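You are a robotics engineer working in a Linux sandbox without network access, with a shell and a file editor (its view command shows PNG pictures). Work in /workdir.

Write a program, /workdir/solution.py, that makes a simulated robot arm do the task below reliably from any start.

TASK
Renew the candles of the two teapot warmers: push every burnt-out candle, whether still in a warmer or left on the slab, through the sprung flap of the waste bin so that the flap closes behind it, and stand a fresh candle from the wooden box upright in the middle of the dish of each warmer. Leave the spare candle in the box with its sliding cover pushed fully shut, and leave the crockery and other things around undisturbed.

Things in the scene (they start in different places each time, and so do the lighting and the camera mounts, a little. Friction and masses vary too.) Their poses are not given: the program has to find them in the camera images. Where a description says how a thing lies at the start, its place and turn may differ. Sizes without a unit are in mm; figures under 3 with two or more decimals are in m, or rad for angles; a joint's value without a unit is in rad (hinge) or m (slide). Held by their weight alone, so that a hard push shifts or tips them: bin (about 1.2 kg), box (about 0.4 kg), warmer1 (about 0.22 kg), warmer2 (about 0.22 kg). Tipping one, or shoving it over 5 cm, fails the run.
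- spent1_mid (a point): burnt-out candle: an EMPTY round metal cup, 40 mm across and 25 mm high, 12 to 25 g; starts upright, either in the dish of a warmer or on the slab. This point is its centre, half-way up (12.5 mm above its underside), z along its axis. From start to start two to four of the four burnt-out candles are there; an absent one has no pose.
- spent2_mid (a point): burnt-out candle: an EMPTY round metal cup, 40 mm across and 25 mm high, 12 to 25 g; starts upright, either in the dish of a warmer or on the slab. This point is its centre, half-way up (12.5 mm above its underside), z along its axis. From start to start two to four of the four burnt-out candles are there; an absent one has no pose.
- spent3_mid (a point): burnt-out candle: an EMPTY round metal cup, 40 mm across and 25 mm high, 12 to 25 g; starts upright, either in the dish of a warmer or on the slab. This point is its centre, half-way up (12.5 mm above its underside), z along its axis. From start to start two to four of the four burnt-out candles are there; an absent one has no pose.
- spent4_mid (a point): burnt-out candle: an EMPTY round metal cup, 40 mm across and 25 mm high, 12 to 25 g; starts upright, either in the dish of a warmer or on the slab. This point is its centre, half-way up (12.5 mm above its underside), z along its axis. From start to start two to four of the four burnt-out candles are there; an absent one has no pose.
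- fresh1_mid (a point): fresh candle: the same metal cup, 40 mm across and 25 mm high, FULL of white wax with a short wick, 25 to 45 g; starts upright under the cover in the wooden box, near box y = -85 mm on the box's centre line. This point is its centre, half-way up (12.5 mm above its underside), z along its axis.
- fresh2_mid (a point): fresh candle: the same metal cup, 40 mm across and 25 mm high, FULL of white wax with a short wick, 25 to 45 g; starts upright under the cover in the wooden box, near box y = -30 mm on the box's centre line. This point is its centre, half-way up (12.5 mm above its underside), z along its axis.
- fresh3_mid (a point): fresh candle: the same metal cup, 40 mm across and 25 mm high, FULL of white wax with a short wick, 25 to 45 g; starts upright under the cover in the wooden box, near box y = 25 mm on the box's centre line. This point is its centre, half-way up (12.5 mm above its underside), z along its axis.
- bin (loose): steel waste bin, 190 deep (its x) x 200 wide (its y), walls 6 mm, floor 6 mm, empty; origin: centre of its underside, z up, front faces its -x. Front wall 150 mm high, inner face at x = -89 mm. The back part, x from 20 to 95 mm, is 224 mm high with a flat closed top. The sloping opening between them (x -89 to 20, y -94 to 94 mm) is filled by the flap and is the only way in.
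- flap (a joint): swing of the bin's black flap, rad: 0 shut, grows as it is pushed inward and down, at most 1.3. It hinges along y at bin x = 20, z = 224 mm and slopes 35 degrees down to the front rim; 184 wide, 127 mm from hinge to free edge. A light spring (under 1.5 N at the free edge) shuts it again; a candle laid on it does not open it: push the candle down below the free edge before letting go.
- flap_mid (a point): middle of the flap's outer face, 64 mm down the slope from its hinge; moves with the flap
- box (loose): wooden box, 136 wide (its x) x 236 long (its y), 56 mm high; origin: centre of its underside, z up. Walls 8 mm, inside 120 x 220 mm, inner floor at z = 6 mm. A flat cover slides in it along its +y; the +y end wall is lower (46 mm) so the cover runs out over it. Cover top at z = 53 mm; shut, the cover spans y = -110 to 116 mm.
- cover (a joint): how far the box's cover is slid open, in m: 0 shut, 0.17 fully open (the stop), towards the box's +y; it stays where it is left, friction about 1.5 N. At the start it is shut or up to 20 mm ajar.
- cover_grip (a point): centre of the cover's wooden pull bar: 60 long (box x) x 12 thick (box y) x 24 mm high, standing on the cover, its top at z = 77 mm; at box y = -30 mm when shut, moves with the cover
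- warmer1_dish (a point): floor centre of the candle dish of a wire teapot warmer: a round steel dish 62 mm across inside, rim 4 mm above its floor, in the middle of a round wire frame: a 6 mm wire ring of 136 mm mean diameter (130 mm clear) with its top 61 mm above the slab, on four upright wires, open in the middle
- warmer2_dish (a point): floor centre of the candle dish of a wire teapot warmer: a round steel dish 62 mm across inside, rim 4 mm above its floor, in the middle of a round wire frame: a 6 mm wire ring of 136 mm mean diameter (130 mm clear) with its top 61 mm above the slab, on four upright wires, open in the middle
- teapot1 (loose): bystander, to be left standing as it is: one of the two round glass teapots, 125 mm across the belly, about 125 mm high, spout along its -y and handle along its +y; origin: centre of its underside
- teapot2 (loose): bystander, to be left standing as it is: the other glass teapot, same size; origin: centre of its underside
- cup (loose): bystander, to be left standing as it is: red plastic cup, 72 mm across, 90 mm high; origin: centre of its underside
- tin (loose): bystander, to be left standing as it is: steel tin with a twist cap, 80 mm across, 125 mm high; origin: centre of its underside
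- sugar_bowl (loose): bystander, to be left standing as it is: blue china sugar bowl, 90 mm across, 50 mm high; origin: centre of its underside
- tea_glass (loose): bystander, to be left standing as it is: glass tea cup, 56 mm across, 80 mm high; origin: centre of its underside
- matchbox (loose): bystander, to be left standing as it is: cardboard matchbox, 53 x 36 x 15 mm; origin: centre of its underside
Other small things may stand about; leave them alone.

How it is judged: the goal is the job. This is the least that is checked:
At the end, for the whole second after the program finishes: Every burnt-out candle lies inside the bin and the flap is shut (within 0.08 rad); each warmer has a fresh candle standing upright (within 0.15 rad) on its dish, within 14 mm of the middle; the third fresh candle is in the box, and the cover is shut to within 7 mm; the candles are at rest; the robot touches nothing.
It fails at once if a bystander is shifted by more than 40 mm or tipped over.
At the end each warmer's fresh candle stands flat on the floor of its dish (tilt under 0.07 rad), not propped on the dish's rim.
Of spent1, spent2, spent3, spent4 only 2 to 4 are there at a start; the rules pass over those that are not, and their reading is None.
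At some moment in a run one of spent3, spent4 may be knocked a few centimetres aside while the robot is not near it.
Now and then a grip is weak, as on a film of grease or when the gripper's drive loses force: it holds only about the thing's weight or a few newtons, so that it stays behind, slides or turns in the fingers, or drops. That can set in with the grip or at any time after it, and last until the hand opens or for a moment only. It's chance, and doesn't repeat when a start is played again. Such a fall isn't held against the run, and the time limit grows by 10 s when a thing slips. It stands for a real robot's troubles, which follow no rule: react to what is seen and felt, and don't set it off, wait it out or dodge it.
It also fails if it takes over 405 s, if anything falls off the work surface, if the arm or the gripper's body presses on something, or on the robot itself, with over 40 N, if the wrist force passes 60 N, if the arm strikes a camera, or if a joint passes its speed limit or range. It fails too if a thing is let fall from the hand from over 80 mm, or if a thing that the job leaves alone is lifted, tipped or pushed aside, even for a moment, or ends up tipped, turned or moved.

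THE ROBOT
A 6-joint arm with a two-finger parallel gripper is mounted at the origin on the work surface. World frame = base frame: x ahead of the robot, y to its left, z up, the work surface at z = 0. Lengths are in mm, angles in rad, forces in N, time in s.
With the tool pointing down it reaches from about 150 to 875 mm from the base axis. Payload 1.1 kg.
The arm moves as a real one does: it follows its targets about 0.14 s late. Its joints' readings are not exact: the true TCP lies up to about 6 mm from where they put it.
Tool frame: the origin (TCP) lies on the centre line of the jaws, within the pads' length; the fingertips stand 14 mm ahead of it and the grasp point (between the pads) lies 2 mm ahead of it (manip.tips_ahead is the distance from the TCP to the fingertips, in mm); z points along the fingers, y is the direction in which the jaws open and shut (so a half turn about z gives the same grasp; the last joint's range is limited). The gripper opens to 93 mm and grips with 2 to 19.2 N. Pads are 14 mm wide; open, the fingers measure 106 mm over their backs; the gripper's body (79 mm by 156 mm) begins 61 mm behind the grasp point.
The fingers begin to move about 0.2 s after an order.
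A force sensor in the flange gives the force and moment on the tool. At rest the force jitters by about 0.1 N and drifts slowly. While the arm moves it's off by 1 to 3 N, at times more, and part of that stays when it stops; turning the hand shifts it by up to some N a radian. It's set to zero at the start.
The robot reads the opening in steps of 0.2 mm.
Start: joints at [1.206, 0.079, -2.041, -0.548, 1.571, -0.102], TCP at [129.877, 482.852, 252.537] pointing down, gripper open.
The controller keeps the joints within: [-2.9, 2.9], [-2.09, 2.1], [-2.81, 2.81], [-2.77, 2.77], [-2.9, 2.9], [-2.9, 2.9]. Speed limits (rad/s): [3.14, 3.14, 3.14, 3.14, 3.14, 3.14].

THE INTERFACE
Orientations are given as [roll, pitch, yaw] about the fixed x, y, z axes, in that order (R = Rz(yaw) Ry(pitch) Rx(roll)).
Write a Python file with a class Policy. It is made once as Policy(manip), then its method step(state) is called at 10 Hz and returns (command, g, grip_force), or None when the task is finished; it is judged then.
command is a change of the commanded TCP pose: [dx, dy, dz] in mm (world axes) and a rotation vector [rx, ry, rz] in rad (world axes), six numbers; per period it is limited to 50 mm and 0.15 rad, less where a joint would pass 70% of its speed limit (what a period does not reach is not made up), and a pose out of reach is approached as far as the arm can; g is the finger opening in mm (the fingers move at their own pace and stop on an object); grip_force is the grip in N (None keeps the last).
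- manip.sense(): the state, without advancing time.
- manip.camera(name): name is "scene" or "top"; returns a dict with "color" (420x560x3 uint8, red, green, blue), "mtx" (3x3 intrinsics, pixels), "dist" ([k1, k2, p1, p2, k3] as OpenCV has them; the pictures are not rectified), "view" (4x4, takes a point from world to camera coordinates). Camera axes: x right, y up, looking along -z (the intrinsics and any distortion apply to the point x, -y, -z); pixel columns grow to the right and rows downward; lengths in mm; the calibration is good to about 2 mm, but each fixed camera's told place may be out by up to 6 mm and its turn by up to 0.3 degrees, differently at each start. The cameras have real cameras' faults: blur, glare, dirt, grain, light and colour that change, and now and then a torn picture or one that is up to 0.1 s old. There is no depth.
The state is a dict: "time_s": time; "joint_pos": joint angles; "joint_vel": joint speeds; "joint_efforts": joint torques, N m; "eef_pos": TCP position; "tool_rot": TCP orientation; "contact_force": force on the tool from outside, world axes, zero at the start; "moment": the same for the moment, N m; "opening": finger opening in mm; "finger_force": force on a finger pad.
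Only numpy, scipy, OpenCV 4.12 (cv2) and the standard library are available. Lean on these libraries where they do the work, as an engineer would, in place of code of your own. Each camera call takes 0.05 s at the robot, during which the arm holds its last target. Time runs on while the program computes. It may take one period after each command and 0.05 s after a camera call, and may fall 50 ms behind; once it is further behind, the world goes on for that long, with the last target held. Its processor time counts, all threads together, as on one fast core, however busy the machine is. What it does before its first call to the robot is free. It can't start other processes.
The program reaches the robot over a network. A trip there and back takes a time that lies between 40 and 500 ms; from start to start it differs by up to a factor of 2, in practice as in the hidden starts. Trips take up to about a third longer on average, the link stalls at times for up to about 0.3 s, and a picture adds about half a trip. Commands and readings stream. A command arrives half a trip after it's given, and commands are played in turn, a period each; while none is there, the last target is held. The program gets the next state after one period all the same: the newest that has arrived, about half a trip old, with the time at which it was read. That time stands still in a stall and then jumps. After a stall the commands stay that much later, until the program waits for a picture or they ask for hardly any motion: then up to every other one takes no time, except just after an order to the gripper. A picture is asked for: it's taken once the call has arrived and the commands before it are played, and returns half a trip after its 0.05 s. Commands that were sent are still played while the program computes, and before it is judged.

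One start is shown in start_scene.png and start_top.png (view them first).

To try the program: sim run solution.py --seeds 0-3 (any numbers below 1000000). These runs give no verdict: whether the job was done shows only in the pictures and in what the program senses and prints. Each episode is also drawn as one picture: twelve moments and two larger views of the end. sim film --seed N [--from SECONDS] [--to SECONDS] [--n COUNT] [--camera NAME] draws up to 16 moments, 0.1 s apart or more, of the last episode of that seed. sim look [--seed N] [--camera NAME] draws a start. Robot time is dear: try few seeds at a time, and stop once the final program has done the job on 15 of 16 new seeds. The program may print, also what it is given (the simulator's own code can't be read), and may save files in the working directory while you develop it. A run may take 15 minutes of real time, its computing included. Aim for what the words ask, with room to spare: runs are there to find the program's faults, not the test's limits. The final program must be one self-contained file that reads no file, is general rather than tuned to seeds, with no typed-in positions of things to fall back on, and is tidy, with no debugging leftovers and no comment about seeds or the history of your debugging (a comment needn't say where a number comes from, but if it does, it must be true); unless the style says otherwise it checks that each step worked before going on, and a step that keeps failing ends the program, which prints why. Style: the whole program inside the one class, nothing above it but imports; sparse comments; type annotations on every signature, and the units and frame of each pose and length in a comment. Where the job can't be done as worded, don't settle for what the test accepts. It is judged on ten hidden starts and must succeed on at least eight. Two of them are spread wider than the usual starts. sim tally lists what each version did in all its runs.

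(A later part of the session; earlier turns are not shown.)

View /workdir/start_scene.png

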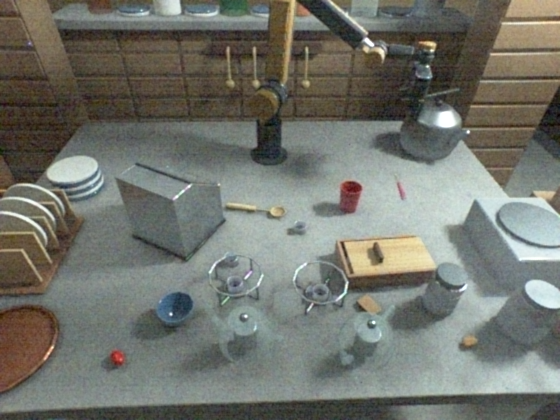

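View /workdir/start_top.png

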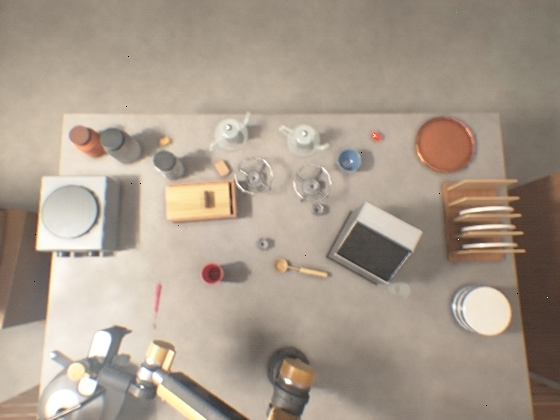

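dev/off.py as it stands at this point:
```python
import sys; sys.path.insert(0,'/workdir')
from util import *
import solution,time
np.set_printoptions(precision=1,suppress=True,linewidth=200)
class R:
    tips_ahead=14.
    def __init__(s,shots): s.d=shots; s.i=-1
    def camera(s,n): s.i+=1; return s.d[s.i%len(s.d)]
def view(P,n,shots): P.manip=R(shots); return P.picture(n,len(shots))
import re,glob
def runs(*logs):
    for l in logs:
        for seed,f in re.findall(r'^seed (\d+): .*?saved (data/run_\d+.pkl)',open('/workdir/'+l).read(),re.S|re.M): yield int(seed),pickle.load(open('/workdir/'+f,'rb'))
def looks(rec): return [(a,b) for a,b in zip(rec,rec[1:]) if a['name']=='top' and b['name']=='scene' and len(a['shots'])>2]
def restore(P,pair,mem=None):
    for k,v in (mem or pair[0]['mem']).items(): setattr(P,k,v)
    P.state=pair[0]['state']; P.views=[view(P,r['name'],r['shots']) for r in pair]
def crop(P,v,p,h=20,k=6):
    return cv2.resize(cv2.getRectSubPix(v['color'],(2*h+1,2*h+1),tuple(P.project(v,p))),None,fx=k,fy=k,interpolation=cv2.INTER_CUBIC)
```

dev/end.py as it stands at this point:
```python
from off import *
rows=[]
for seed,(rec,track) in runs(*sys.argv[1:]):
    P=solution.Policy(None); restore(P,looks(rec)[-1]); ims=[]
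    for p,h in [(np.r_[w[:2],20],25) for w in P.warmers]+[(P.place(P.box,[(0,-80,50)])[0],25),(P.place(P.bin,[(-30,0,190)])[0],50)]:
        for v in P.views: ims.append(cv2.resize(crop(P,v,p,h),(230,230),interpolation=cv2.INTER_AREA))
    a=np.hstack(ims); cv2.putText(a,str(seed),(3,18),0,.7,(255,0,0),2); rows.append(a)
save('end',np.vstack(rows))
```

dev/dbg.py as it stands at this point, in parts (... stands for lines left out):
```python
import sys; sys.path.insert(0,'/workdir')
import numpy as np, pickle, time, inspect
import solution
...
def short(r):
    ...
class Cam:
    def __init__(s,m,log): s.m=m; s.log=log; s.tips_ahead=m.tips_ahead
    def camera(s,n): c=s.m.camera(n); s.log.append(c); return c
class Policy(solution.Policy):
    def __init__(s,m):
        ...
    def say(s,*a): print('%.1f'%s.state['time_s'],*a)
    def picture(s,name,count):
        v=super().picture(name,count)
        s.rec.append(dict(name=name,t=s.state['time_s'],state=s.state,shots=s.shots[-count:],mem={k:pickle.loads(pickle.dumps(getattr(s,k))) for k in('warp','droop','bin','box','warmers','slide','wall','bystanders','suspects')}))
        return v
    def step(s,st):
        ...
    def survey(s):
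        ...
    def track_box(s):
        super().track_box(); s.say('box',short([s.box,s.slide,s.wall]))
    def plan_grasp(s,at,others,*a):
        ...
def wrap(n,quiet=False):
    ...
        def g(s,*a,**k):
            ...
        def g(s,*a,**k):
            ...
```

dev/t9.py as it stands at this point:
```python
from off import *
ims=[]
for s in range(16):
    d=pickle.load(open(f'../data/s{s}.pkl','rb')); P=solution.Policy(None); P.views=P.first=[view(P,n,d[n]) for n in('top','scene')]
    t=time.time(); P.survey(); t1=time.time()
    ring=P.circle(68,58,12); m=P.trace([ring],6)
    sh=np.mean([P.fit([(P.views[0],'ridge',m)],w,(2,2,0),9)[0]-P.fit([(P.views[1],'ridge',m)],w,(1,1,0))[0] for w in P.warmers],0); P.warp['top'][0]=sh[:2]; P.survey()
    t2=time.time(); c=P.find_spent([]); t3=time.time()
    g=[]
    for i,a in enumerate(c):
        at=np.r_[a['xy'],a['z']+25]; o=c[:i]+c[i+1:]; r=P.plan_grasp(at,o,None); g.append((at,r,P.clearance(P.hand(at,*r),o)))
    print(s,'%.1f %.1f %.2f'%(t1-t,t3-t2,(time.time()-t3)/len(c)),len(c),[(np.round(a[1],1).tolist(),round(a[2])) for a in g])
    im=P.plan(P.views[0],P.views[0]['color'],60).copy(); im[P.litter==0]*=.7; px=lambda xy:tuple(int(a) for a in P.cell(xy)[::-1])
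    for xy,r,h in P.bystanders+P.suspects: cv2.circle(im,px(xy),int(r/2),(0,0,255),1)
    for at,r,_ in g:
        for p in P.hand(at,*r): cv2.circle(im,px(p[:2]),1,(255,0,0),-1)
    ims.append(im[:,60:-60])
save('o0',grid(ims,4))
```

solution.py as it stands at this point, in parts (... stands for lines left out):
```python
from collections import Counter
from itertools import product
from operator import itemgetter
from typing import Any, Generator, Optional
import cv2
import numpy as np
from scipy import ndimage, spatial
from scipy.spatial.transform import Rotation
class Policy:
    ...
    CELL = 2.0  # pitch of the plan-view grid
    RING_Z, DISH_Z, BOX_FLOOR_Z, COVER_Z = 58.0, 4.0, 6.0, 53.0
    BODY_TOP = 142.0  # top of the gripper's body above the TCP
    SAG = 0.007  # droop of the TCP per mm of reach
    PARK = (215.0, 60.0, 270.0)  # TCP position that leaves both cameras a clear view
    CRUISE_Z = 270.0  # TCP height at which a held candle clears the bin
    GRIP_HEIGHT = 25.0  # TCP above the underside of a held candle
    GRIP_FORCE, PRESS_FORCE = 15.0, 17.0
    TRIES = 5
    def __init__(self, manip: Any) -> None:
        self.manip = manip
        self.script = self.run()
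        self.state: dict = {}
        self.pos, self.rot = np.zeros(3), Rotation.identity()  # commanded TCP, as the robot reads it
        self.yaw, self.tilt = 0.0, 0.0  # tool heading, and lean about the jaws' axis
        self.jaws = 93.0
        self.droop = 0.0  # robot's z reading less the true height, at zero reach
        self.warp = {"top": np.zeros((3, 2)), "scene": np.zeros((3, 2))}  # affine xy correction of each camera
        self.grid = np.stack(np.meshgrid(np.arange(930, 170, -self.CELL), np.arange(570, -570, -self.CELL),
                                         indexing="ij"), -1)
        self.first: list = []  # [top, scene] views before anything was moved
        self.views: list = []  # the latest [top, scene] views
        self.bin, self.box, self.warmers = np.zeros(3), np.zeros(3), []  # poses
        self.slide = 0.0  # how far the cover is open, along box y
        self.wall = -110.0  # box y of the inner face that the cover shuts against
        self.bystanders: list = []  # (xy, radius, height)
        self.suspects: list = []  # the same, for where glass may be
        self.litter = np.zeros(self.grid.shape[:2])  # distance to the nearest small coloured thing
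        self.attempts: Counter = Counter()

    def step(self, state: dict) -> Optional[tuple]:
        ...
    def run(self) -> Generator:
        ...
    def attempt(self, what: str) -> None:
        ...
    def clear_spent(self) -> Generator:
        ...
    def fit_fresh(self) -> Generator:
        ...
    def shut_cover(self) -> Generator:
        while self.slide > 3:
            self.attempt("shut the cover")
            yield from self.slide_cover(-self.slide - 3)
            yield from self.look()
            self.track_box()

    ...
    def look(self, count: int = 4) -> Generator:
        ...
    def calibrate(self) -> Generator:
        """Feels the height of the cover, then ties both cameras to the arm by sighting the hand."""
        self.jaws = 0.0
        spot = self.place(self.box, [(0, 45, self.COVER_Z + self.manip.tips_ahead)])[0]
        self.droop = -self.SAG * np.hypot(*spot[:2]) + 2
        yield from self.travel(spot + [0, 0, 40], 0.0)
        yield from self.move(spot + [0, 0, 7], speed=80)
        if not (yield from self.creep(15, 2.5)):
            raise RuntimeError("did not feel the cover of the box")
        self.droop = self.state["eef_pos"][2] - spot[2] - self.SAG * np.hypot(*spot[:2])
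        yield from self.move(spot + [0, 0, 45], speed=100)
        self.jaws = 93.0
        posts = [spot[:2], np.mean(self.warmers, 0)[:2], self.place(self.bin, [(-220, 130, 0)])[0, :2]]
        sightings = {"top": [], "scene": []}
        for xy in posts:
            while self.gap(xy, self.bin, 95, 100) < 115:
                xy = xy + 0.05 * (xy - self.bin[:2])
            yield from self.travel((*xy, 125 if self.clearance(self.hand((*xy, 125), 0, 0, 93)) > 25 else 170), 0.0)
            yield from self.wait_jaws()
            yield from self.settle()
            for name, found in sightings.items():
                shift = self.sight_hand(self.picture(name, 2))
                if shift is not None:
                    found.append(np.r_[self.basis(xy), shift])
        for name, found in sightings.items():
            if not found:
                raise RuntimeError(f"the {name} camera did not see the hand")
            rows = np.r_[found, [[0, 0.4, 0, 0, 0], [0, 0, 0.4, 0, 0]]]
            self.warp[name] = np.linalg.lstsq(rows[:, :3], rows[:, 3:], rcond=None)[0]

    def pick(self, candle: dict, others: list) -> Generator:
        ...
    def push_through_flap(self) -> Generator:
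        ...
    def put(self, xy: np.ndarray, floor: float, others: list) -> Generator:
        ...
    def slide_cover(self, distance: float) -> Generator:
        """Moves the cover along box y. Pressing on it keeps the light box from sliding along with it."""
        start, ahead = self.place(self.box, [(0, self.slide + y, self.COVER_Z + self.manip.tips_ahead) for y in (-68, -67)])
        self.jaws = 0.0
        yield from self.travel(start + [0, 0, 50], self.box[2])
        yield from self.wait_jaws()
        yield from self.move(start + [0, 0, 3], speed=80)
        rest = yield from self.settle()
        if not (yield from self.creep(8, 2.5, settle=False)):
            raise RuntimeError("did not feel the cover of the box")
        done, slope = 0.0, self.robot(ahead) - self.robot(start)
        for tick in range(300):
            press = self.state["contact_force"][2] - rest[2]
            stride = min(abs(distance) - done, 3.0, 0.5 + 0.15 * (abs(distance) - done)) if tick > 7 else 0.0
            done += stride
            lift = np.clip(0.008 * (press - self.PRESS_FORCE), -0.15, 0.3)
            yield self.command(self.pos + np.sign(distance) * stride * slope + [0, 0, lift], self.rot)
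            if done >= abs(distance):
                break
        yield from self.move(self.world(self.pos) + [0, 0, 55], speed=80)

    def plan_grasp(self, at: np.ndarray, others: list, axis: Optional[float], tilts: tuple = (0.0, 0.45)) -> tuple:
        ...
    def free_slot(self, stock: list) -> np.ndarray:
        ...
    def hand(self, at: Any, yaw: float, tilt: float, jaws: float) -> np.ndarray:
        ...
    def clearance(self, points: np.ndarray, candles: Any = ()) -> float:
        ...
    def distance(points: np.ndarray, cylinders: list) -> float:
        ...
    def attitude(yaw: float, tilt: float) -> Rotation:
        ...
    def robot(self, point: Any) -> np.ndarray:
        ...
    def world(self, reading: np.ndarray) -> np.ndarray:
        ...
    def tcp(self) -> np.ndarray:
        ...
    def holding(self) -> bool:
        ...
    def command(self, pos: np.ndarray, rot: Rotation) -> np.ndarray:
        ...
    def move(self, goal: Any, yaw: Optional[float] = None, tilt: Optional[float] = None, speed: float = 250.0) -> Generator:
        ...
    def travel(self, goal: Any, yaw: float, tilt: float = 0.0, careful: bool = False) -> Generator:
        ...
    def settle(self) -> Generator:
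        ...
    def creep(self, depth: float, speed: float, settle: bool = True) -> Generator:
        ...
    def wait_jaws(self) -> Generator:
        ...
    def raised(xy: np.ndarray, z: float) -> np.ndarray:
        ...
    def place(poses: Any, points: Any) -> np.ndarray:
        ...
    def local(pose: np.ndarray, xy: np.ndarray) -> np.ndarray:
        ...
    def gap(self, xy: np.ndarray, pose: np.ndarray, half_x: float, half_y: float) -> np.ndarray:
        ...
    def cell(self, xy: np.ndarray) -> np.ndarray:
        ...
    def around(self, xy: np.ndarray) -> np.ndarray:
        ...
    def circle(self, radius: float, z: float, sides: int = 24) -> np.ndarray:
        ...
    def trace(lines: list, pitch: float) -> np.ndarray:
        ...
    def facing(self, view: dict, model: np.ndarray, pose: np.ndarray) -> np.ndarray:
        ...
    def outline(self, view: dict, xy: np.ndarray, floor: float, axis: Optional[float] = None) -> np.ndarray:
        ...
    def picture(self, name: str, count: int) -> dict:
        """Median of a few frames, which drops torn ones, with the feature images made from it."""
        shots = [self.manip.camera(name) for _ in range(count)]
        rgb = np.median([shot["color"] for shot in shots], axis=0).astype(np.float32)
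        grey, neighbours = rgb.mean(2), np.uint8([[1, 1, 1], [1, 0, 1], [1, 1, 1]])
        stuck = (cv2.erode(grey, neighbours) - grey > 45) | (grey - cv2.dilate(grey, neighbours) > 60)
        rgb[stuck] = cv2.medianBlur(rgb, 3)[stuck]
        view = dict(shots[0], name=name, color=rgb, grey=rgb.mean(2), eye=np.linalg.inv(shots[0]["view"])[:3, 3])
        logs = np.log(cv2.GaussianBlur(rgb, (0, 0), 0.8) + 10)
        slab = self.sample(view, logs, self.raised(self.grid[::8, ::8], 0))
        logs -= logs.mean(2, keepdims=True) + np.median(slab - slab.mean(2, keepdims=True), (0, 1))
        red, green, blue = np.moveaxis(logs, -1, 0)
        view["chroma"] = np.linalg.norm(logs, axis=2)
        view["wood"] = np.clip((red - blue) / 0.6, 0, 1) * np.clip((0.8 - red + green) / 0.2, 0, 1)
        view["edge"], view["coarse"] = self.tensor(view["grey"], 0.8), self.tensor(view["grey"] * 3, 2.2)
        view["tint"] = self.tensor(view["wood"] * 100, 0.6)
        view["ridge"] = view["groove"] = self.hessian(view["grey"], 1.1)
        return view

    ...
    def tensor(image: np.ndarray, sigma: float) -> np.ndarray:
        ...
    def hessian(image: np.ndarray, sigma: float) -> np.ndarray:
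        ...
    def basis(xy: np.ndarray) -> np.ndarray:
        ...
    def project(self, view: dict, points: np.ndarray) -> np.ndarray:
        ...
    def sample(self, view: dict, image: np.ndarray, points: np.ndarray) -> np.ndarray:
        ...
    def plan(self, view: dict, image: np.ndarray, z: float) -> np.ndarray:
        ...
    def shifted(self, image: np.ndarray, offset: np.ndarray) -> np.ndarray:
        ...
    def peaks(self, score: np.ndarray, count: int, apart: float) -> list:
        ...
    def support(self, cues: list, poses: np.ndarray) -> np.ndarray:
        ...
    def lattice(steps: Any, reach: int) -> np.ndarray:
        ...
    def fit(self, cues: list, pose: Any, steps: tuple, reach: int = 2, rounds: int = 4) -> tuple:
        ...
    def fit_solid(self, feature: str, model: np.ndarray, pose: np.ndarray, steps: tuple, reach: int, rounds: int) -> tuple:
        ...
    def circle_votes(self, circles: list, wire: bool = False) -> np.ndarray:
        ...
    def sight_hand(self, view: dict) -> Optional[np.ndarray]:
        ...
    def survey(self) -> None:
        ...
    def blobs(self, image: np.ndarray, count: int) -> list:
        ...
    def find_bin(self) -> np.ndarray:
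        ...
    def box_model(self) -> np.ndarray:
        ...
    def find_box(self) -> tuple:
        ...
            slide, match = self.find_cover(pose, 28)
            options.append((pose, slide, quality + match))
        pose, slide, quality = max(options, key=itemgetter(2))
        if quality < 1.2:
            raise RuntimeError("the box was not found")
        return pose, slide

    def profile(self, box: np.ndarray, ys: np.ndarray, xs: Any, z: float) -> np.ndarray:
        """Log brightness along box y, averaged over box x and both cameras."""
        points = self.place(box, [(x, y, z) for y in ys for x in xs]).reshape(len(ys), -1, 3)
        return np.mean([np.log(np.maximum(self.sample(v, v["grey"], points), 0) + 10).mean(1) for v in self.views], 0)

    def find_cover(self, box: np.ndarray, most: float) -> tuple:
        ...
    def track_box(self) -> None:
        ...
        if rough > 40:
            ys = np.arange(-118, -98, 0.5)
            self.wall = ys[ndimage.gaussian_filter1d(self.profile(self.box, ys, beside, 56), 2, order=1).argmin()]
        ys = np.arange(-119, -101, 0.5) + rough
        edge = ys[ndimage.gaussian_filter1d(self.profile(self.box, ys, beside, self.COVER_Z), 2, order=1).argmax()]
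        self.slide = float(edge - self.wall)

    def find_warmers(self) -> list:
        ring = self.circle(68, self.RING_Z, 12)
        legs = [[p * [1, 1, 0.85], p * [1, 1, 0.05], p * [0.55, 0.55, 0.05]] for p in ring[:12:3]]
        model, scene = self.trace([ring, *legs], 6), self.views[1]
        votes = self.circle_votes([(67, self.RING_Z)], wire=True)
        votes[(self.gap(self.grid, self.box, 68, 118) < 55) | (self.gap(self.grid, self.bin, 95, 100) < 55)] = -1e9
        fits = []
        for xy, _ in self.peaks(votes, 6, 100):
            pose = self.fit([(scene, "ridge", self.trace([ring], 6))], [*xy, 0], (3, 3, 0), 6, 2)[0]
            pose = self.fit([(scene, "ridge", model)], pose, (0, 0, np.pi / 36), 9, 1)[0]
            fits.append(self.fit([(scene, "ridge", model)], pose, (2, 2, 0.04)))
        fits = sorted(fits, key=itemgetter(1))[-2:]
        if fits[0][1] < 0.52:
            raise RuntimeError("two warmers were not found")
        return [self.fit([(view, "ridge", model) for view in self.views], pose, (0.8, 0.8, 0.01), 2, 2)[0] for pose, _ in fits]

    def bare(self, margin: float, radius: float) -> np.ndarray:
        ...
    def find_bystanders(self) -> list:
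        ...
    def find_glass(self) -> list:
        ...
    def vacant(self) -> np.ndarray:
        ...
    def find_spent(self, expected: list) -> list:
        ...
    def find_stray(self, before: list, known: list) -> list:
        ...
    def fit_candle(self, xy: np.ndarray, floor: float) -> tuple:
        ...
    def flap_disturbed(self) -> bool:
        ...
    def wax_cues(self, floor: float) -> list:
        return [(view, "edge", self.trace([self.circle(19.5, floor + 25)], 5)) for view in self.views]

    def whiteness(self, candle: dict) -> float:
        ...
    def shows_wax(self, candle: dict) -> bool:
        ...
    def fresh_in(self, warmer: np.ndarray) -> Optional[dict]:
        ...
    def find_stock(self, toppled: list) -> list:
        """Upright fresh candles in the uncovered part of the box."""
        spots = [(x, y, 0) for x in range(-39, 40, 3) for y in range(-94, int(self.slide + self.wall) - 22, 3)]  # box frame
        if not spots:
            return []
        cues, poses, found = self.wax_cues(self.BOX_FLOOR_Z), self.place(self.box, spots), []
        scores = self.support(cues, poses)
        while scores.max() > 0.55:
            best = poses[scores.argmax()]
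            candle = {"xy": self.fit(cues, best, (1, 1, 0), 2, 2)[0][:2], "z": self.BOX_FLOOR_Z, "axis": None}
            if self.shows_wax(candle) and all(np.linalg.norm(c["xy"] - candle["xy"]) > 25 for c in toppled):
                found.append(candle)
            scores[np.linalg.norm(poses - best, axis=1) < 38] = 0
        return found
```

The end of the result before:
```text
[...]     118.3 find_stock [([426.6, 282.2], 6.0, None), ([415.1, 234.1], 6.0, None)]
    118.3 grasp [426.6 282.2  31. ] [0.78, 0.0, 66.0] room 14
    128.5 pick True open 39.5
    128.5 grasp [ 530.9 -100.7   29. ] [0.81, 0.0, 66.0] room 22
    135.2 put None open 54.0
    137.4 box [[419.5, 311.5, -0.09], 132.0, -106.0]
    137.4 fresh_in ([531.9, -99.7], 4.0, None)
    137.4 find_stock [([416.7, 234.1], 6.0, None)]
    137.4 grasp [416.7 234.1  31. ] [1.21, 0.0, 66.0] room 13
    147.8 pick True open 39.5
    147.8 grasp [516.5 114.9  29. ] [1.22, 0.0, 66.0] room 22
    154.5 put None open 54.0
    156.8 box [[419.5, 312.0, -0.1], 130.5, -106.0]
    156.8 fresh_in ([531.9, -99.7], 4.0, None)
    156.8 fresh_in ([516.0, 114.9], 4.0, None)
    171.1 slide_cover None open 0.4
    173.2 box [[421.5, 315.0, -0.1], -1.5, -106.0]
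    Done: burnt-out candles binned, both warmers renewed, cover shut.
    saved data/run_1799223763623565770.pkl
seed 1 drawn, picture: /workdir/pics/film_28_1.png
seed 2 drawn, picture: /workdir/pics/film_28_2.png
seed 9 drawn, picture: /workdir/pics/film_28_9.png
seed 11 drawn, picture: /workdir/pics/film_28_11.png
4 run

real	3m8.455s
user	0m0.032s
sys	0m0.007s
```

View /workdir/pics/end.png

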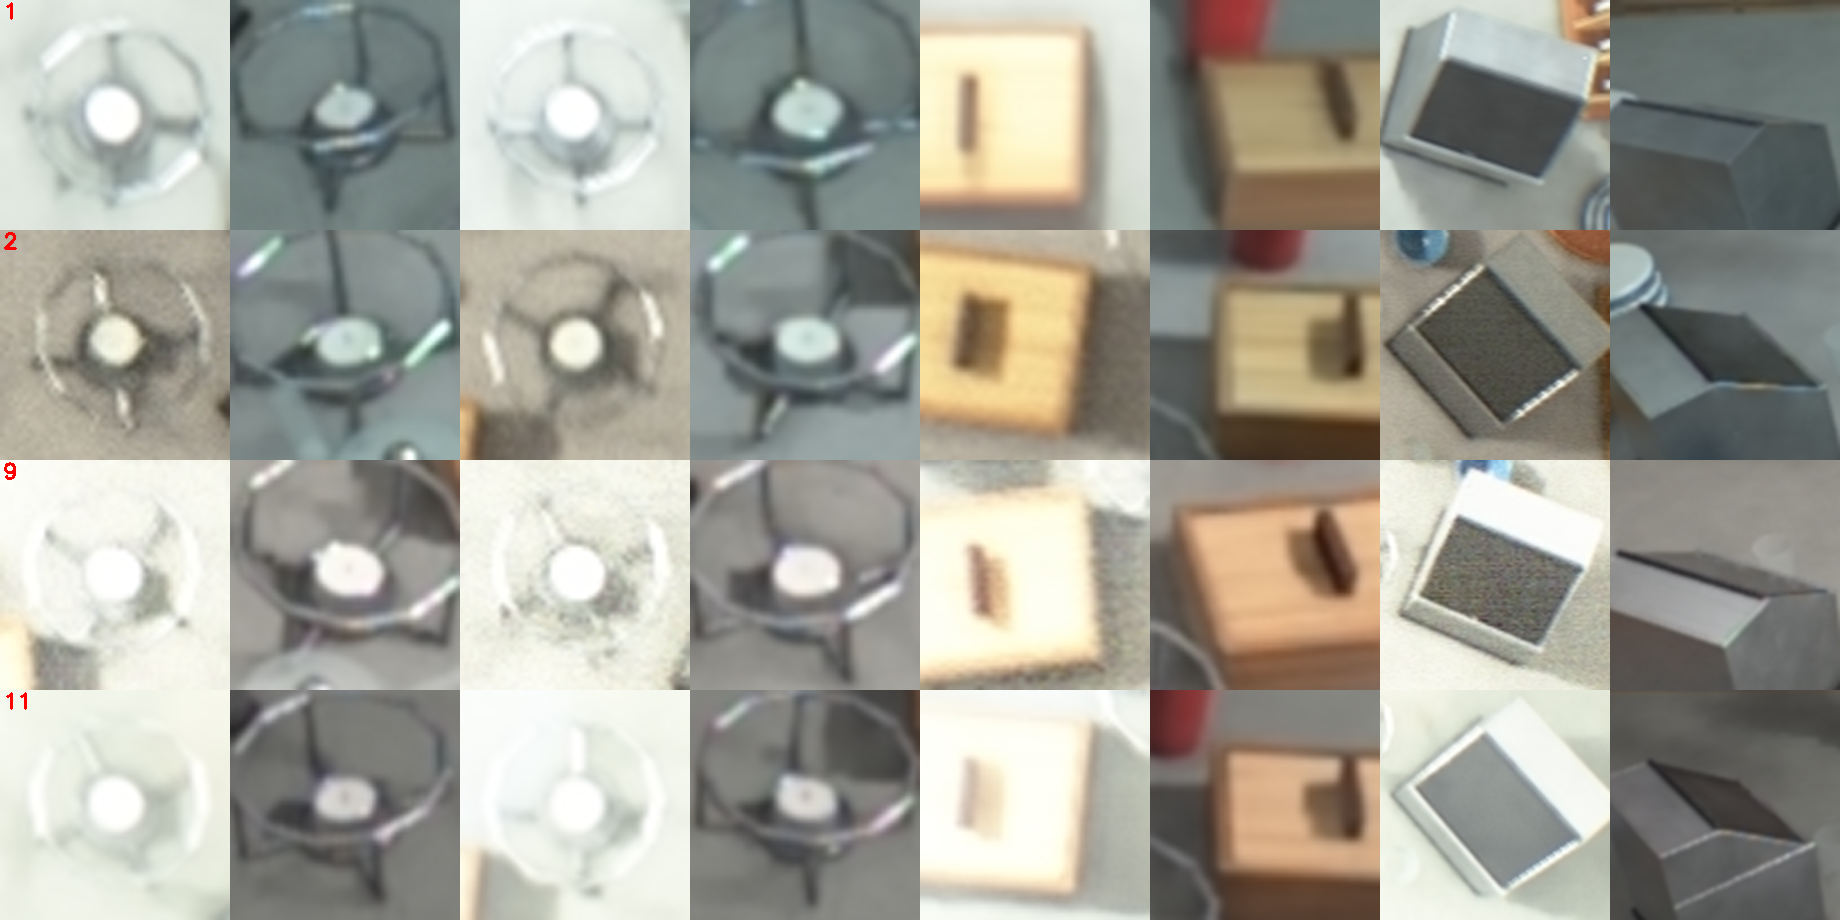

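```bash
cd /workdir; python3 - <<'E'
s=open('solution.py').read()
def rep(a,b,c=1):
    global s
    assert s.count(a)>=1,a
    s=s.replace(a,b)
def between(a,b,new):
    global s
    i=s.index(a); j=s.index(b,i) if b else len(s); s=s[:i]+new+s[j:]
between("    def profile","    def find_warmers",'''    def profile(self, feature: str, box: np.ndarray, ys: np.ndarray, xs: Any, z: float) -> np.ndarray:
        """A feature image along box y, averaged over box x and both cameras."""
        points = self.place(box, [(x, y, z) for y in ys for x in xs]).reshape(len(ys), -1, 3)
        return np.mean([self.sample(view, view[feature], points).mean(1) for view in self.views], 0)

    def find_cover(self, box: np.ndarray, most: float) -> tuple:
        """Slide of the cover, from its dark bar and its far end, and the quality of the match."""
        slides, across = np.arange(-12, most, 0.5), range(-24, 25, 6)
        poses = self.raised(self.place(box, np.outer(slides, [0, 1, 0]))[:, :2], box[2])
        lines = self.trace([[(-55, 116, 53), (55, 116, 53)], [(-26, -24, 77), (26, -24, 77)]], 4)
        bar = self.profile("log", box, slides - 20, across, 77) - self.profile("log", box, slides - 28, across, 77)
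        score = 2 * bar + self.support([(view, "edge", lines) for view in self.views], poses) / 2
        return float(slides[score.argmax()]), float(score.max())

    def track_box(self) -> None:
        """Follows the box along its y by the end wall that the cover shuts against, and measures the slide."""
        shifts, beside, outside = np.arange(-16, 16.5, 0.5), [-50, -44, -38, -32, 32, 38, 44], np.arange(-140, -113, 0.5)
        ends = np.array([self.profile("log", self.box, outside + shift, beside, 56) for shift in shifts])
        if self.find_cover(self.box, 185)[0] > 40:
            fall = self.profile("log", self.box, shifts - 112, beside, 56) - self.profile("log", self.box, shifts - 108, beside, 56)
            best = (fall * self.profile("wood", self.box, shifts - 116, beside, 56)).argmax()
            self.end_wall = ends[best]
        else:
            best = np.std(ends - self.end_wall, axis=1).argmin() if len(self.end_wall) else np.abs(shifts).argmin()
        self.box = np.r_[self.place(self.box, [(0, shifts[best], 0)])[0, :2], self.box[2]]
        self.slide = self.find_cover(self.box, 185)[0]

''')
rep('''        self.wall = -110.0  # box y of the inner face that the cover shuts against
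''','''        self.end_wall = np.zeros(0)  # brightness profile across the box's -y wall
''')
rep("int(self.slide + self.wall) - 22","int(self.slide) - 128")
rep('''        view["chroma"] =''','''        view["log"] = np.log(view["grey"] + 10)
        view["chroma"] =''')
open('solution.py','w').write(s)
E
sed -i "s/'slide','wall',/'slide','end_wall',/; s/s.slide,s.wall\]/s.slide]/" dev/dbg.py; cd dev; cat > t12.py <<'E'
from off import *
from scipy import ndimage
for seed,(rec,track) in runs(*sys.argv[1:]):
    P=solution.Policy(None); L=looks(rec); restore(P,L[0],L[1][0]['mem']); b0,s0=P.find_box(); P.box=b0; P.slide=s0
    print(seed,'start',b0,s0); opened=False
    for pair in L[1:]:
        P.views=[view(P,r['name'],r['shots']) for r in pair]
        opened|=P.find_cover(P.box,185)[0]>40
        if not opened: continue
        P.track_box(); ys=np.arange(-117,-103,.5)+P.slide; be=[-50,-44,-38,-32,32,38,44]
        e=ys[(P.profile('log',P.box,ys+2,be,53)-P.profile('log',P.box,ys-2,be,53)).argmax()]+110
        print('   ',round(pair[0]['t']),P.local(b0,P.box[:2]),P.slide,'near edge',e)
    # placed candles against the release point
    rel=[(a[0]['eef_pos'],a[0]['tool_rot'][2]) for a,b in zip(track,track[1:]) if a[2]==0 and b[2]==54]
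    for p,yaw in rel:
        j=np.array([np.sin(yaw),-np.cos(yaw)]); j*=np.sign(j[np.abs(j).argmax()]); o=[]
        w=min(P.warmers,key=lambda w:np.linalg.norm(w[:2]-p[:2])); m=P.trace([P.circle(68,58,12)],6)
        for cue in P.wax_cues(4):
            q,ql=P.fit([cue],[*p[:2],0],(1.5,1.5,0),6); r=P.fit([(cue[0],'ridge',m)],w,(1,1,0),3)[0]; o+=[cue[0]['name'],q[:2]-p[:2],'%.2f'%ql,'ring',r[:2]-p[:2]]
        print('    jaw',j,*o,np.round(P.whiteness(dict(xy=q[:2],z=4))*np.array(10)))
E
python3 t12.py r1.log r2.log
```

```text
4 start [503.  166.   -0.1] 9.0
    jaw [ 1.  -0.1] top [ 1.1 -2.1] 2.22 ring [-1.9  0.2] scene [ 5.1 -1.9] 1.55 ring [1.3 1.1] [6. 5.]
    jaw [ 0.9 -0.4] top [ 1.7 -4.7] 1.97 ring [ 1.1 -1.3] scene [ 2.8 -0.2] 1.60 ring [0.1 0.1] [6. 6.]
1 start [396.5 303.5  -0. ] 4.5
    114 [ 0.  -4.5] 136.5 near edge 135.5
    128 [ 0.  -4.5] 136.5 near edge 135.5
    150 [-0.  -3.5] 135.5 near edge 134.5
    171 [-0.  -3.5] 135.5 near edge 134.5
    187 [-0.  -3.5] 0.0 near edge 2.0
    199 [-0. -7.] -3.0 near edge -10.0
    jaw [ 1. -0.] top [-2.6  4.5] 1.93 ring [-1.   3.2] scene [0.8 2.1] 1.62 ring [-0.2  1.5] [3. 5.]
    jaw [0.1 1. ] top [-0.9  2.1] 1.64 ring [-1.3  0.7] scene [4.5 1.7] 1.85 ring [0.2 0.5] [1. 6.]
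2 start [478.  280.5  -0.1] 15.0
    jaw [ 0.8 -0.7] top [0.4 2.1] 2.14 ring [-6.2 -0.4] scene [3.8 5.1] 1.55 ring [1.6 0.3] [6. 5.]
    jaw [ 0.8 -0.6] top [-2.6 -1.3] 2.38 ring [-3.1 -0.4] scene [1.5 1.1] 1.93 ring [-2.8  1.6] [6. 5.]
9 start [518.5 303.    0.1] 9.0
    jaw [0. 1.] top [-4.1  0.2] 1.06 ring [-0.   0.7] scene [2.8 1.3] 1.90 ring [-1.4  0.8] [1. 6.]
    jaw [0.9 0.5] top [-1.7 -0.8] 1.47 ring [-0.8 -1. ] scene [4.5 2.8] 1.89 ring [1.6 0.8] [2. 6.]
11 start [427.  313.5  -0.1] 0.5
    jaw [ 0.7 -0.7] top [-2.2  0.8] 1.51 ring [-1.9 -0.2] scene [1.5 1.3] 1.84 ring [-2.   0.9] [2. 6.]
    jaw [ 0.9 -0.3] top [-4.7 -2.2] 1.22 ring [-2.2 -1.2] scene [-0.8  0.8] 1.67 ring [-1.9 -0.1] [1. 6.]
```

```bash
cd /workdir; python3 - <<'E'
s=open('solution.py').read()
def rep(a,b,c=1):
    global s
    assert s.count(a)>=1,a
    s=s.replace(a,b)
rep('''        bar = self.profile("log", box, slides - 20, across, 77) - self.profile("log", box, slides - 28, across, 77)
        score = 2 * bar + ''','''        bar, beyond = (self.profile("log", box, slides + y, across, 77) for y in (-28, -20))
        board = self.profile("log", box, slides - 90, (-50, -40, 40, 50), self.COVER_Z)
        score = 2 * (np.minimum(beyond, board + 0.15) - bar) + ''')
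rep("self.circle(19.5, floor + 25)","self.circle(19.5, floor + 23)")
open('solution.py','w').write(s)
E
cd dev; python3 t12.py r1.log r2.log | grep -v jaw; cat > t13.py <<'E'
from off import *
for s in range(16):
    d=pickle.load(open(f'../data/s{s}.pkl','rb')); P=solution.Policy(None); P.views=[view(P,n,d[n]) for n in('top','scene')]
    b,sl=P.find_box(); print(s,b,sl,[round(P.fit_solid('tint',P.box_model(),b+[0,0,t],(4,4,.04),2,4)[1],2) for t in(0,np.pi)],[round(P.find_cover(b+[0,0,t],28)[1],2) for t in(0,np.pi)])
E
python3 t13.py
```

```text
4 start [503.  166.   -0.1] 9.0
    98 [-0.   6.5] 121.5 near edge 123.0
    120 [-0.   6.5] 30.5 near edge 24.0
    142 [-0.   6.5] 30.5 near edge 23.5
    159 [0. 5.] 1.0 near edge 4.0
1 start [396.5 303.5  -0. ] 4.5
    114 [ 0.  -4.5] 136.5 near edge 135.5
    128 [ 0.  -4.5] 136.5 near edge 135.5
    150 [-0.  -3.5] 135.5 near edge 134.5
    171 [-0.  -3.5] 135.5 near edge 134.5
    187 [-0.  -3.5] 0.0 near edge 2.0
    199 [-0. -7.] -3.0 near edge -10.0
2 start [478.  280.5  -0.1] 15.0
    111 [-0.   8.5] 122.5 near edge 121.5
    132 [-0.   8.5] 122.5 near edge 121.5
    151 [-0.   8.5] 122.5 near edge 121.5
    166 [-0.  8.] 2.0 near edge 3.5
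    177 [-0.   8.5] -3.0 near edge -10.0
9 start [518.5 303.    0.1] 9.0
    135 [0. 7.] 123.5 near edge 124.5
    156 [0. 7.] 124.0 near edge 124.5
    176 [0. 7.] 23.5 near edge 16.5
    193 [0. 7.] -1.5 near edge -8.5
    206 [ 0. -4.] -4.5 near edge -9.5
11 start [427.  313.5  -0.1] 0.5
    118 [0. 2.] 131.5 near edge 130.5
    137 [0.  1.5] 132.0 near edge 131.0
    157 [0.  2.5] 131.0 near edge 130.0
    173 [0.  2.5] -0.5 near edge 1.0
0 [554.5 255.5   0.1] 17.0 [0.76, 0.68] [1.58, 0.46]
1 [391. 304.  -0.] 11.5 [0.96, 0.85] [0.73, 0.66]
2 [479.  284.   -0.1] 14.0 [1.11, 1.04] [1.86, 0.64]
3 [481.  275.5  -0.1] 3.0 [1.15, 1.14] [1.69, 0.51]
4 [494.5 165.5  -0.1] 9.0 [1.07, 1.04] [1.67, 0.44]
5 [396.  346.   -0.1] 2.5 [0.94, 0.89] [1.81, 0.68]
6 [460.5 311.   -0. ] 1.5 [0.94, 0.98] [1.4, 0.4]
7 [478.5 297.5   0.1] 4.5 [0.86, 0.87] [1.22, 0.45]
8 [501.  287.5  -0. ] 14.5 [0.86, 0.8] [1.59, 0.55]
9 [510.  304.    0.1] 10.0 [0.69, 0.65] [1.25, 0.48]
10 [474.5 343.5   0.1] 12.0 [0.89, 0.85] [1.38, 0.51]
11 [418.  306.5  -0.1] 1.5 [0.77, 0.68] [1.4, 0.63]
12 [562.  321.   -0.1] 12.0 [0.89, 0.84] [0.98, 0.44]
13 [392.  253.   -0.1] 17.5 [1.03, 0.95] [1.34, 0.55]
14 [504.5 380.5   0. ] 5.0 [0.85, 0.83] [1.18, 0.73]
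15 [504.5 253.5  -0. ] 16.5 [1.04, 0.96] [1.34, 0.61]
```

```bash
cd /workdir; python3 - <<'E'
s=open('solution.py').read()
def rep(a,b,c=1):
    global s
    assert s.count(a)>=1,a
    s=s.replace(a,b)
def between(a,b,new):
    global s
    i=s.index(a); j=s.index(b,i) if b else len(s); s=s[:i]+new+s[j:]
between("        lines = self.trace([[(-55, 116","        return float(slides",'''        lines = self.trace([[(-55, 116 + self.BLOOM, 53), (55, 116 + self.BLOOM, 53)]], 4)
        bar, beyond = (self.profile("log", box, slides + y - self.BLOOM, across, 77) for y in (-28, -20))
        beside = np.max([self.profile("log", box, slides - 30, (x, x + 5), self.COVER_Z) for x in (-52, 46)], 0)
        board = self.profile("log", box, slides + 10, across, self.COVER_Z)
        score = 2 * (np.minimum(beyond, beside + 0.1) - bar) - np.abs(beside - board)
        score += self.support([(view, "edge", lines) for view in self.views], poses) / 3
''')
rep('''            fall = self.profile("log", self.box, shifts - 112, beside, 56) - self.profile("log", self.box, shifts - 108, beside, 56)
            best = (fall * ''','''            rim, inside = (self.profile("log", self.box, shifts + y + self.BLOOM, beside, 56) for y in (-112, -108))
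            best = ((rim - inside) * ''')
rep('''    SAG =''','''    BLOOM = 1.7  # how far blur spreads a bright face over a dark one
    SAG =''')
rep("[(0, 45, self.COVER_Z","[(0, 70, self.COVER_Z")
rep("self.slide_cover(-self.slide - 3)","self.slide_cover(-self.slide - 4)")
rep('''            if done >= abs(distance):
                break
''','''            if done >= abs(distance):
                break
        yield from [np.zeros(6)] * 3
''')
open('solution.py','w').write(s)
E
cd dev; python3 t12.py r1.log r2.log | grep -v jaw;python3 t13.py
```

```text
4 start [503.  166.   -0.1] 10.0
    98 [0. 5.] 124.0 near edge 124.5
    120 [0. 5.] 124.0 near edge 124.5
    142 [0. 6.] 123.0 near edge 123.5
    159 [0.  4.5] 3.5 near edge 4.5
1 start [396. 303.  -0.] 5.5
    114 [-0.  -5.5] 139.0 near edge 137.0
    128 [-0.  -5.5] 139.0 near edge 137.0
    150 [-0. -5.] 138.5 near edge 136.5
    171 [-0. -5.] 138.5 near edge 136.5
    187 [-0. -5.] 3.0 near edge 4.0
    199 [-0.  -8.5] 0.0 near edge -7.0
2 start [478.  280.5  -0.1] 16.0
    111 [-0.   6.5] 125.5 near edge 123.5
    132 [-0.   6.5] 125.5 near edge 123.5
    151 [0. 7.] 125.0 near edge 123.0
    166 [0. 7.] 3.5 near edge 4.5
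    177 [0. 7.] -0.5 near edge -7.5
9 start [518.5 303.    0.1] 10.0
    135 [0.  5.5] 127.0 near edge 126.0
    156 [0.  5.5] 126.5 near edge 126.0
    176 [0.  5.5] 127.0 near edge 126.0
    193 [0.  5.5] 1.0 near edge 3.0
    206 [ 0.  -5.5] -1.5 near edge -8.0
11 start [426.5 312.5  -0.1] 2.5
    118 [0. 1.] 134.5 near edge 132.5
    137 [0. 1.] 134.0 near edge 132.5
    157 [0. 2.] 133.0 near edge 131.5
    173 [0. 2.] 2.5 near edge 2.5
0 [554.5 255.5   0.1] 18.0 [0.76, 0.68] [1.28, 0.27]
1 [391. 304.  -0.] 13.0 [0.96, 0.85] [0.65, 0.65]
2 [479.  284.   -0.1] 15.0 [1.11, 1.04] [1.66, 0.5]
3 [481.  275.5  -0.1] 4.0 [1.15, 1.14] [1.4, 0.53]
4 [494.5 165.5  -0.1] 9.5 [1.07, 1.04] [1.43, 0.38]
5 [396.  346.   -0.1] 3.5 [0.94, 0.89] [1.61, 0.69]
6 [460.5 311.   -0. ] 2.5 [0.94, 0.98] [1.13, 0.32]
7 [478.5 297.5   0.1] 5.0 [0.86, 0.87] [1.04, 0.44]
8 [501.  287.5  -0. ] 15.5 [0.86, 0.8] [1.43, 0.52]
9 [510.  304.    0.1] 11.0 [0.69, 0.65] [1.04, 0.27]
10 [474.5 343.5   0.1] 11.5 [0.89, 0.85] [1.15, 0.31]
11 [418.  306.5  -0.1] 3.0 [0.77, 0.68] [1.15, 0.63]
12 [561.5 321.   -0.1] 13.5 [0.89, 0.84] [0.74, 0.39]
13 [392.  253.   -0.1] 18.5 [1.03, 0.95] [1.19, 0.37]
14 [504.5 380.5   0. ] 7.0 [0.85, 0.83] [0.92, 0.57]
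15 [504.5 253.5  -0. ] 17.5 [1.04, 0.96] [1.17, 0.47]
```

```bash
cd /workdir; cat > dev/drop.py <<'E'
import sys; sys.path.insert(0,'/workdir/dev')
import numpy as np, dbg
class Policy(dbg.Policy):
    def __init__(s,m):
        super().__init__(m); s.n=0; s.tick=0; s.when=None; s.rng=None; s.done={'s':0,'f':0}
    def pick(s,c,o):
        r=yield from super().pick(c,o)
        if s.rng is None: s.rng=np.random.default_rng(int(s.bin[0]*7))
        k='f' if s.slide>60 else 's'
        if r and s.done[k]<(2 if k=='s' else 1):
            s.done[k]+=1; s.when=s.tick+int(s.rng.integers(3,38) if k=='s' else s.rng.integers(3,20))
        return r
    def step(s,st):
        r=super().step(st); s.tick+=1
        if r is not None and s.when and 0<=s.tick-s.when<5:
            if s.tick==s.when: s.say('FORCED DROP',st['eef_pos'])
            r=(r[0],46,r[2])
        return r
E
time sim run dev/drop.py --seeds 0,3,14,16 | tee r3.log | cut -c1-200 | grep -v "sight_\|survey"; cd dev; python3 end.py r3.log
```

View /workdir/pics/end.png

```text
seed 0: ran (220.11 s, 9.26 s of it while the program computed)
  peaks (forces smoothed over 0.04 s; joint_speed as a share of its limit): {'wrist_N': 42.86, 'joint_speed': 0.46}
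  printed:
    31.1 find_spent [([499.5, -163.5], 0.0, None), ([680.5, -141.5], 4.0, None)]
    31.1 grasp [ 499.5 -163.5   25. ] [-0.02, 0.0, 66.0] room 39
    42.3 pick True open 39.5
    43.5 FORCED DROP [ 499.6 -163.6  245.6]
    50.3 push_through_flap False open 0.4
    53.0 find_spent [([680.5, -141.5], 4.0, None)]
    53.0 find_stray [([521.5, -199.8], 0.0, None)]
    53.0 grasp [ 521.5 -199.8   25. ] [-0.57, 0.0, 66.0] room 21
    64.8 pick True open 39.5
    67.2 FORCED DROP [ 525.5 -350.7  273.4]
    72.4 push_through_flap False open 0.4
    75.2 find_spent [([424.0, -264.5], 0.0, None), ([680.5, -141.5], 4.0, None)]
    75.2 grasp [ 424.  -264.5   25. ] [-0.36, 0.0, 66.0] room 21
    86.3 pick True open 39.5
    94.8 push_through_flap True open 61.9
    97.5 find_spent [([680.5, -141.5], 4.0, None)]
    97.5 grasp [ 680.5 -141.5   29. ] [0.09, 0.0, 66.0] room 19
    108.7 pick True open 39.5
    117.8 push_through_flap True open 61.9
    120.5 find_spent []
    134.5 slide_cover None open 0.4
    137.1 box [[565.75, 258.99, 0.05], 127.5]
    137.1 find_stock [([569.5, 232.2], 6.0, None), ([567.9, 176.6], 6.0, None)]
    137.1 grasp [569.5 232.2  31. ] [-1.01, 0.0, 66.0] room 17
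    148.0 pick True open 39.5
    148.0 grasp [ 690.9 -139.8   29. ] [0.0, 0.0, 66.0] room 22
    148.7 FORCED DROP [572.4 224.  119.1]
    150.4 put None open 0.4
    153.2 box [[565.75, 258.99, 0.05], 128.0]
    153.2 find_stock [([567.4, 176.4], 6.0, None)]
    153.2 find_stray [([600.8, 79.0], 0.0, None)]
    153.2 grasp [600.8  79.   25. ] [0.03, 0.0, 66.0] room 19
    165.4 pick True open 39.5
    165.4 grasp [ 690.9 -139.8   29. ] [0.0, 0.0, 66.0] room 22
    172.1 put None open 54.0
    177.3 box [[565.75, 258.99, 0.05], 128.0]
    177.3 fresh_in ([690.8, -144.2], 4.0, None)
    177.3 find_stock [([567.4, 176.4], 6.0, None)]
    177.3 grasp [567.4 176.4  31. ] [-1.5, 0.0, 66.0] room 16
    188.5 pick True open 39.5
    188.5 grasp [599.1  21.8  29. ] [-0.26, 0.0, 66.0] room 22
    195.7 put None open 54.0
    198.1 box [[565.73, 259.49, 0.05], 127.5]
    198.1 fresh_in ([690.8, -144.2], 4.0, None)
    198.1 fresh_in ([599.1, 23.2], 4.0, None)
    213.2 slide_cover None open 0.4
    215.6 box [[565.78, 258.49, 0.05], -1.5]
    Done: burnt-out candles binned, both warmers renewed, cover shut.
    saved data/run_1799224159101805748.pkl
seed 3: ran (120.93 s, 10.8 s of it while the program computed)
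  peaks (forces smoothed over 0.04 s; joint_speed as a share of its limit): {'wrist_N': 8.07, 'joint_speed': 0.47}
  printed:
    32.0 find_spent [([484.0, 73.5], 0.0, None), ([640.0, -178.5], 4.0, None)]
    32.0 grasp [484.   73.5  25. ] [-0.05, 0.0, 66.0] room 41
    43.0 pick True open 39.5
    46.2 FORCED DROP [ 457.5 -271.3  271.4]
    52.1 push_through_flap False open 0.4
    54.5 find_spent [([640.5, -178.5], 4.0, None)]
    54.5 find_stray [([521.5, 110.5], 0.0, None)]
    54.5 grasp [521.5 110.5  25. ] [-0.99, 0.0, 66.0] room 20
    66.3 pick False open 0.4
    68.4 find_spent [([640.0, -178.0], 4.0, None)]
    68.4 find_stray [([459.2, 78.0], 0.0, np.float64(1.5707963267948966))]
    68.4 grasp [459.2  78.   25. ] [-1.43, 0.0, 66.0] room 56
    82.0 pick False open 0.4
    84.3 find_spent [([640.0, -178.5], 4.0, None)]
    84.3 find_stray [([523.8, 108.2], 0.0, None)]
    84.3 grasp [523.8 108.2  25. ] [-0.9, 0.0, 66.0] room 20
    96.5 pick False open 0.4
    98.7 find_spent [([641.0, -178.5], 4.0, None)]
    98.7 find_stray [([481.0, 77.2], 0.0, np.float64(1.5707963267948966))]
    98.7 grasp [481.   77.2  25. ] [1.56, 0.0, 66.0] room 56
    112.8 pick False open 0.4
    115.4 find_spent [([640.0, -178.5], 4.0, None)]
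    115.4 find_stray [([521.5, 110.5], 0.0, None)]
    Stopped: could not bin burnt-out candle 1 in 5 tries
    saved data/run_1799224066228316823.pkl
seed 14: ran (80.64 s, 7.03 s of it while the program computed)
  peaks (forces smoothed over 0.04 s; joint_speed as a share of its limit): {'wrist_N': 7.55, 'joint_speed': 0.47}
  printed:
    33.7 find_spent [([476.5, -114.5], 0.0, None), ([605.0, 62.5], 4.0, None)]
    33.7 grasp [ 476.5 -114.5   25. ] [-0.14, 0.0, 66.0] room 19
    45.0 pick True open 39.5
    45.8 FORCED DROP [ 475.9 -114.3  157.9]
    47.5 push_through_flap False open 0.4
    50.2 find_spent [([605.5, 62.0], 4.0, None)]
    50.2 find_stray [([473.2, 31.5], 0.0, np.float64(2.8797932657906435))]
    50.2 grasp [473.2  31.5  25. ] [-0.23, 0.0, 66.0] room 46
    63.6 pick True open 39.5
    66.9 FORCED DROP [ 472.1 -325.6  272.1]
    72.7 push_through_flap False open 0.4
    75.5 find_spent [([397.0, -345.0], 0.0, None), ([604.5, 62.0], 4.0, None)]
    Stopped: no room for the hand at [ 397. -345.]
    saved data/run_1799224033836402284.pkl
seed 16: ran (156.79 s, 8.48 s of it while the program computed)
  peaks (forces smoothed over 0.04 s; joint_speed as a share of its limit): {'wrist_N': 7.81, 'joint_speed': 0.54}
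  printed:
    31.7 find_spent [([426.5, -15.0], 0.0, None), ([469.5, 104.0], 0.0, None)]
    31.7 grasp [426.5 -15.   25. ] [-0.04, 0.0, 66.0] room 44
    42.4 pick True open 39.5
    42.7 FORCED DROP [426.4 -15.  107.4]
    45.4 push_through_flap False open 0.4
    48.2 find_spent [([469.5, 104.0], 0.0, None), ([395.0, 87.0], 0.0, None)]
    48.2 grasp [469.5 104.   25. ] [0.02, 0.0, 66.0] room 24
    58.8 pick True open 39.5
    60.1 FORCED DROP [469.4 103.9 249.1]
    62.5 push_through_flap False open 0.4
    65.3 find_spent [([394.0, 87.0], 0.0, None)]
    65.3 find_stray [([480.2, 126.5], 0.0, None)]
    65.3 grasp [480.2 126.5  25. ] [0.46, 0.0, 66.0] room 19
    76.7 pick True open 39.7
    87.0 push_through_flap True open 61.9
    89.7 find_spent [([395.0, 87.5], 0.0, None)]
    89.7 grasp [395.   87.5  25. ] [-0.08, 0.0, 66.0] room 19
    100.3 pick False open 0.4
    102.0 find_spent [([395.0, 86.5], 0.0, None)]
    102.0 grasp [395.   86.5  25. ] [-0.08, 0.0, 66.0] room 20
    112.8 pick False open 0.4
    114.5 find_spent [([395.0, 87.0], 0.0, None)]
    114.5 grasp [395.  87.  25.] [-0.08, 0.0, 66.0] room 20
    125.3 pick False open 0.4
    127.1 find_spent [([395.0, 87.5], 0.0, None)]
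    127.1 grasp [395.   87.5  25. ] [-0.08, 0.0, 66.0] room 19
    137.9 pick False open 0.4
    139.7 find_spent [([395.0, 86.0], 0.0, None)]
    139.7 grasp [395.  86.  25.] [-0.09, 0.0, 66.0] room 20
    150.4 pick False open 0.4
    152.1 find_spent [([395.0, 87.5], 0.0, None)]
    Stopped: could not bin burnt-out candle 2 in 5 tries
    saved data/run_1799224093593647212.pkl
seed 0 drawn, picture: /workdir/pics/film_32_0.png
seed 3 drawn, picture: /workdir/pics/film_32_3.png
seed 14 drawn, picture: /workdir/pics/film_32_14.png
seed 16 drawn, picture: /workdir/pics/film_32_16.png
4 run

real	3m27.422s
user	0m0.037s
sys	0m0.005s
```

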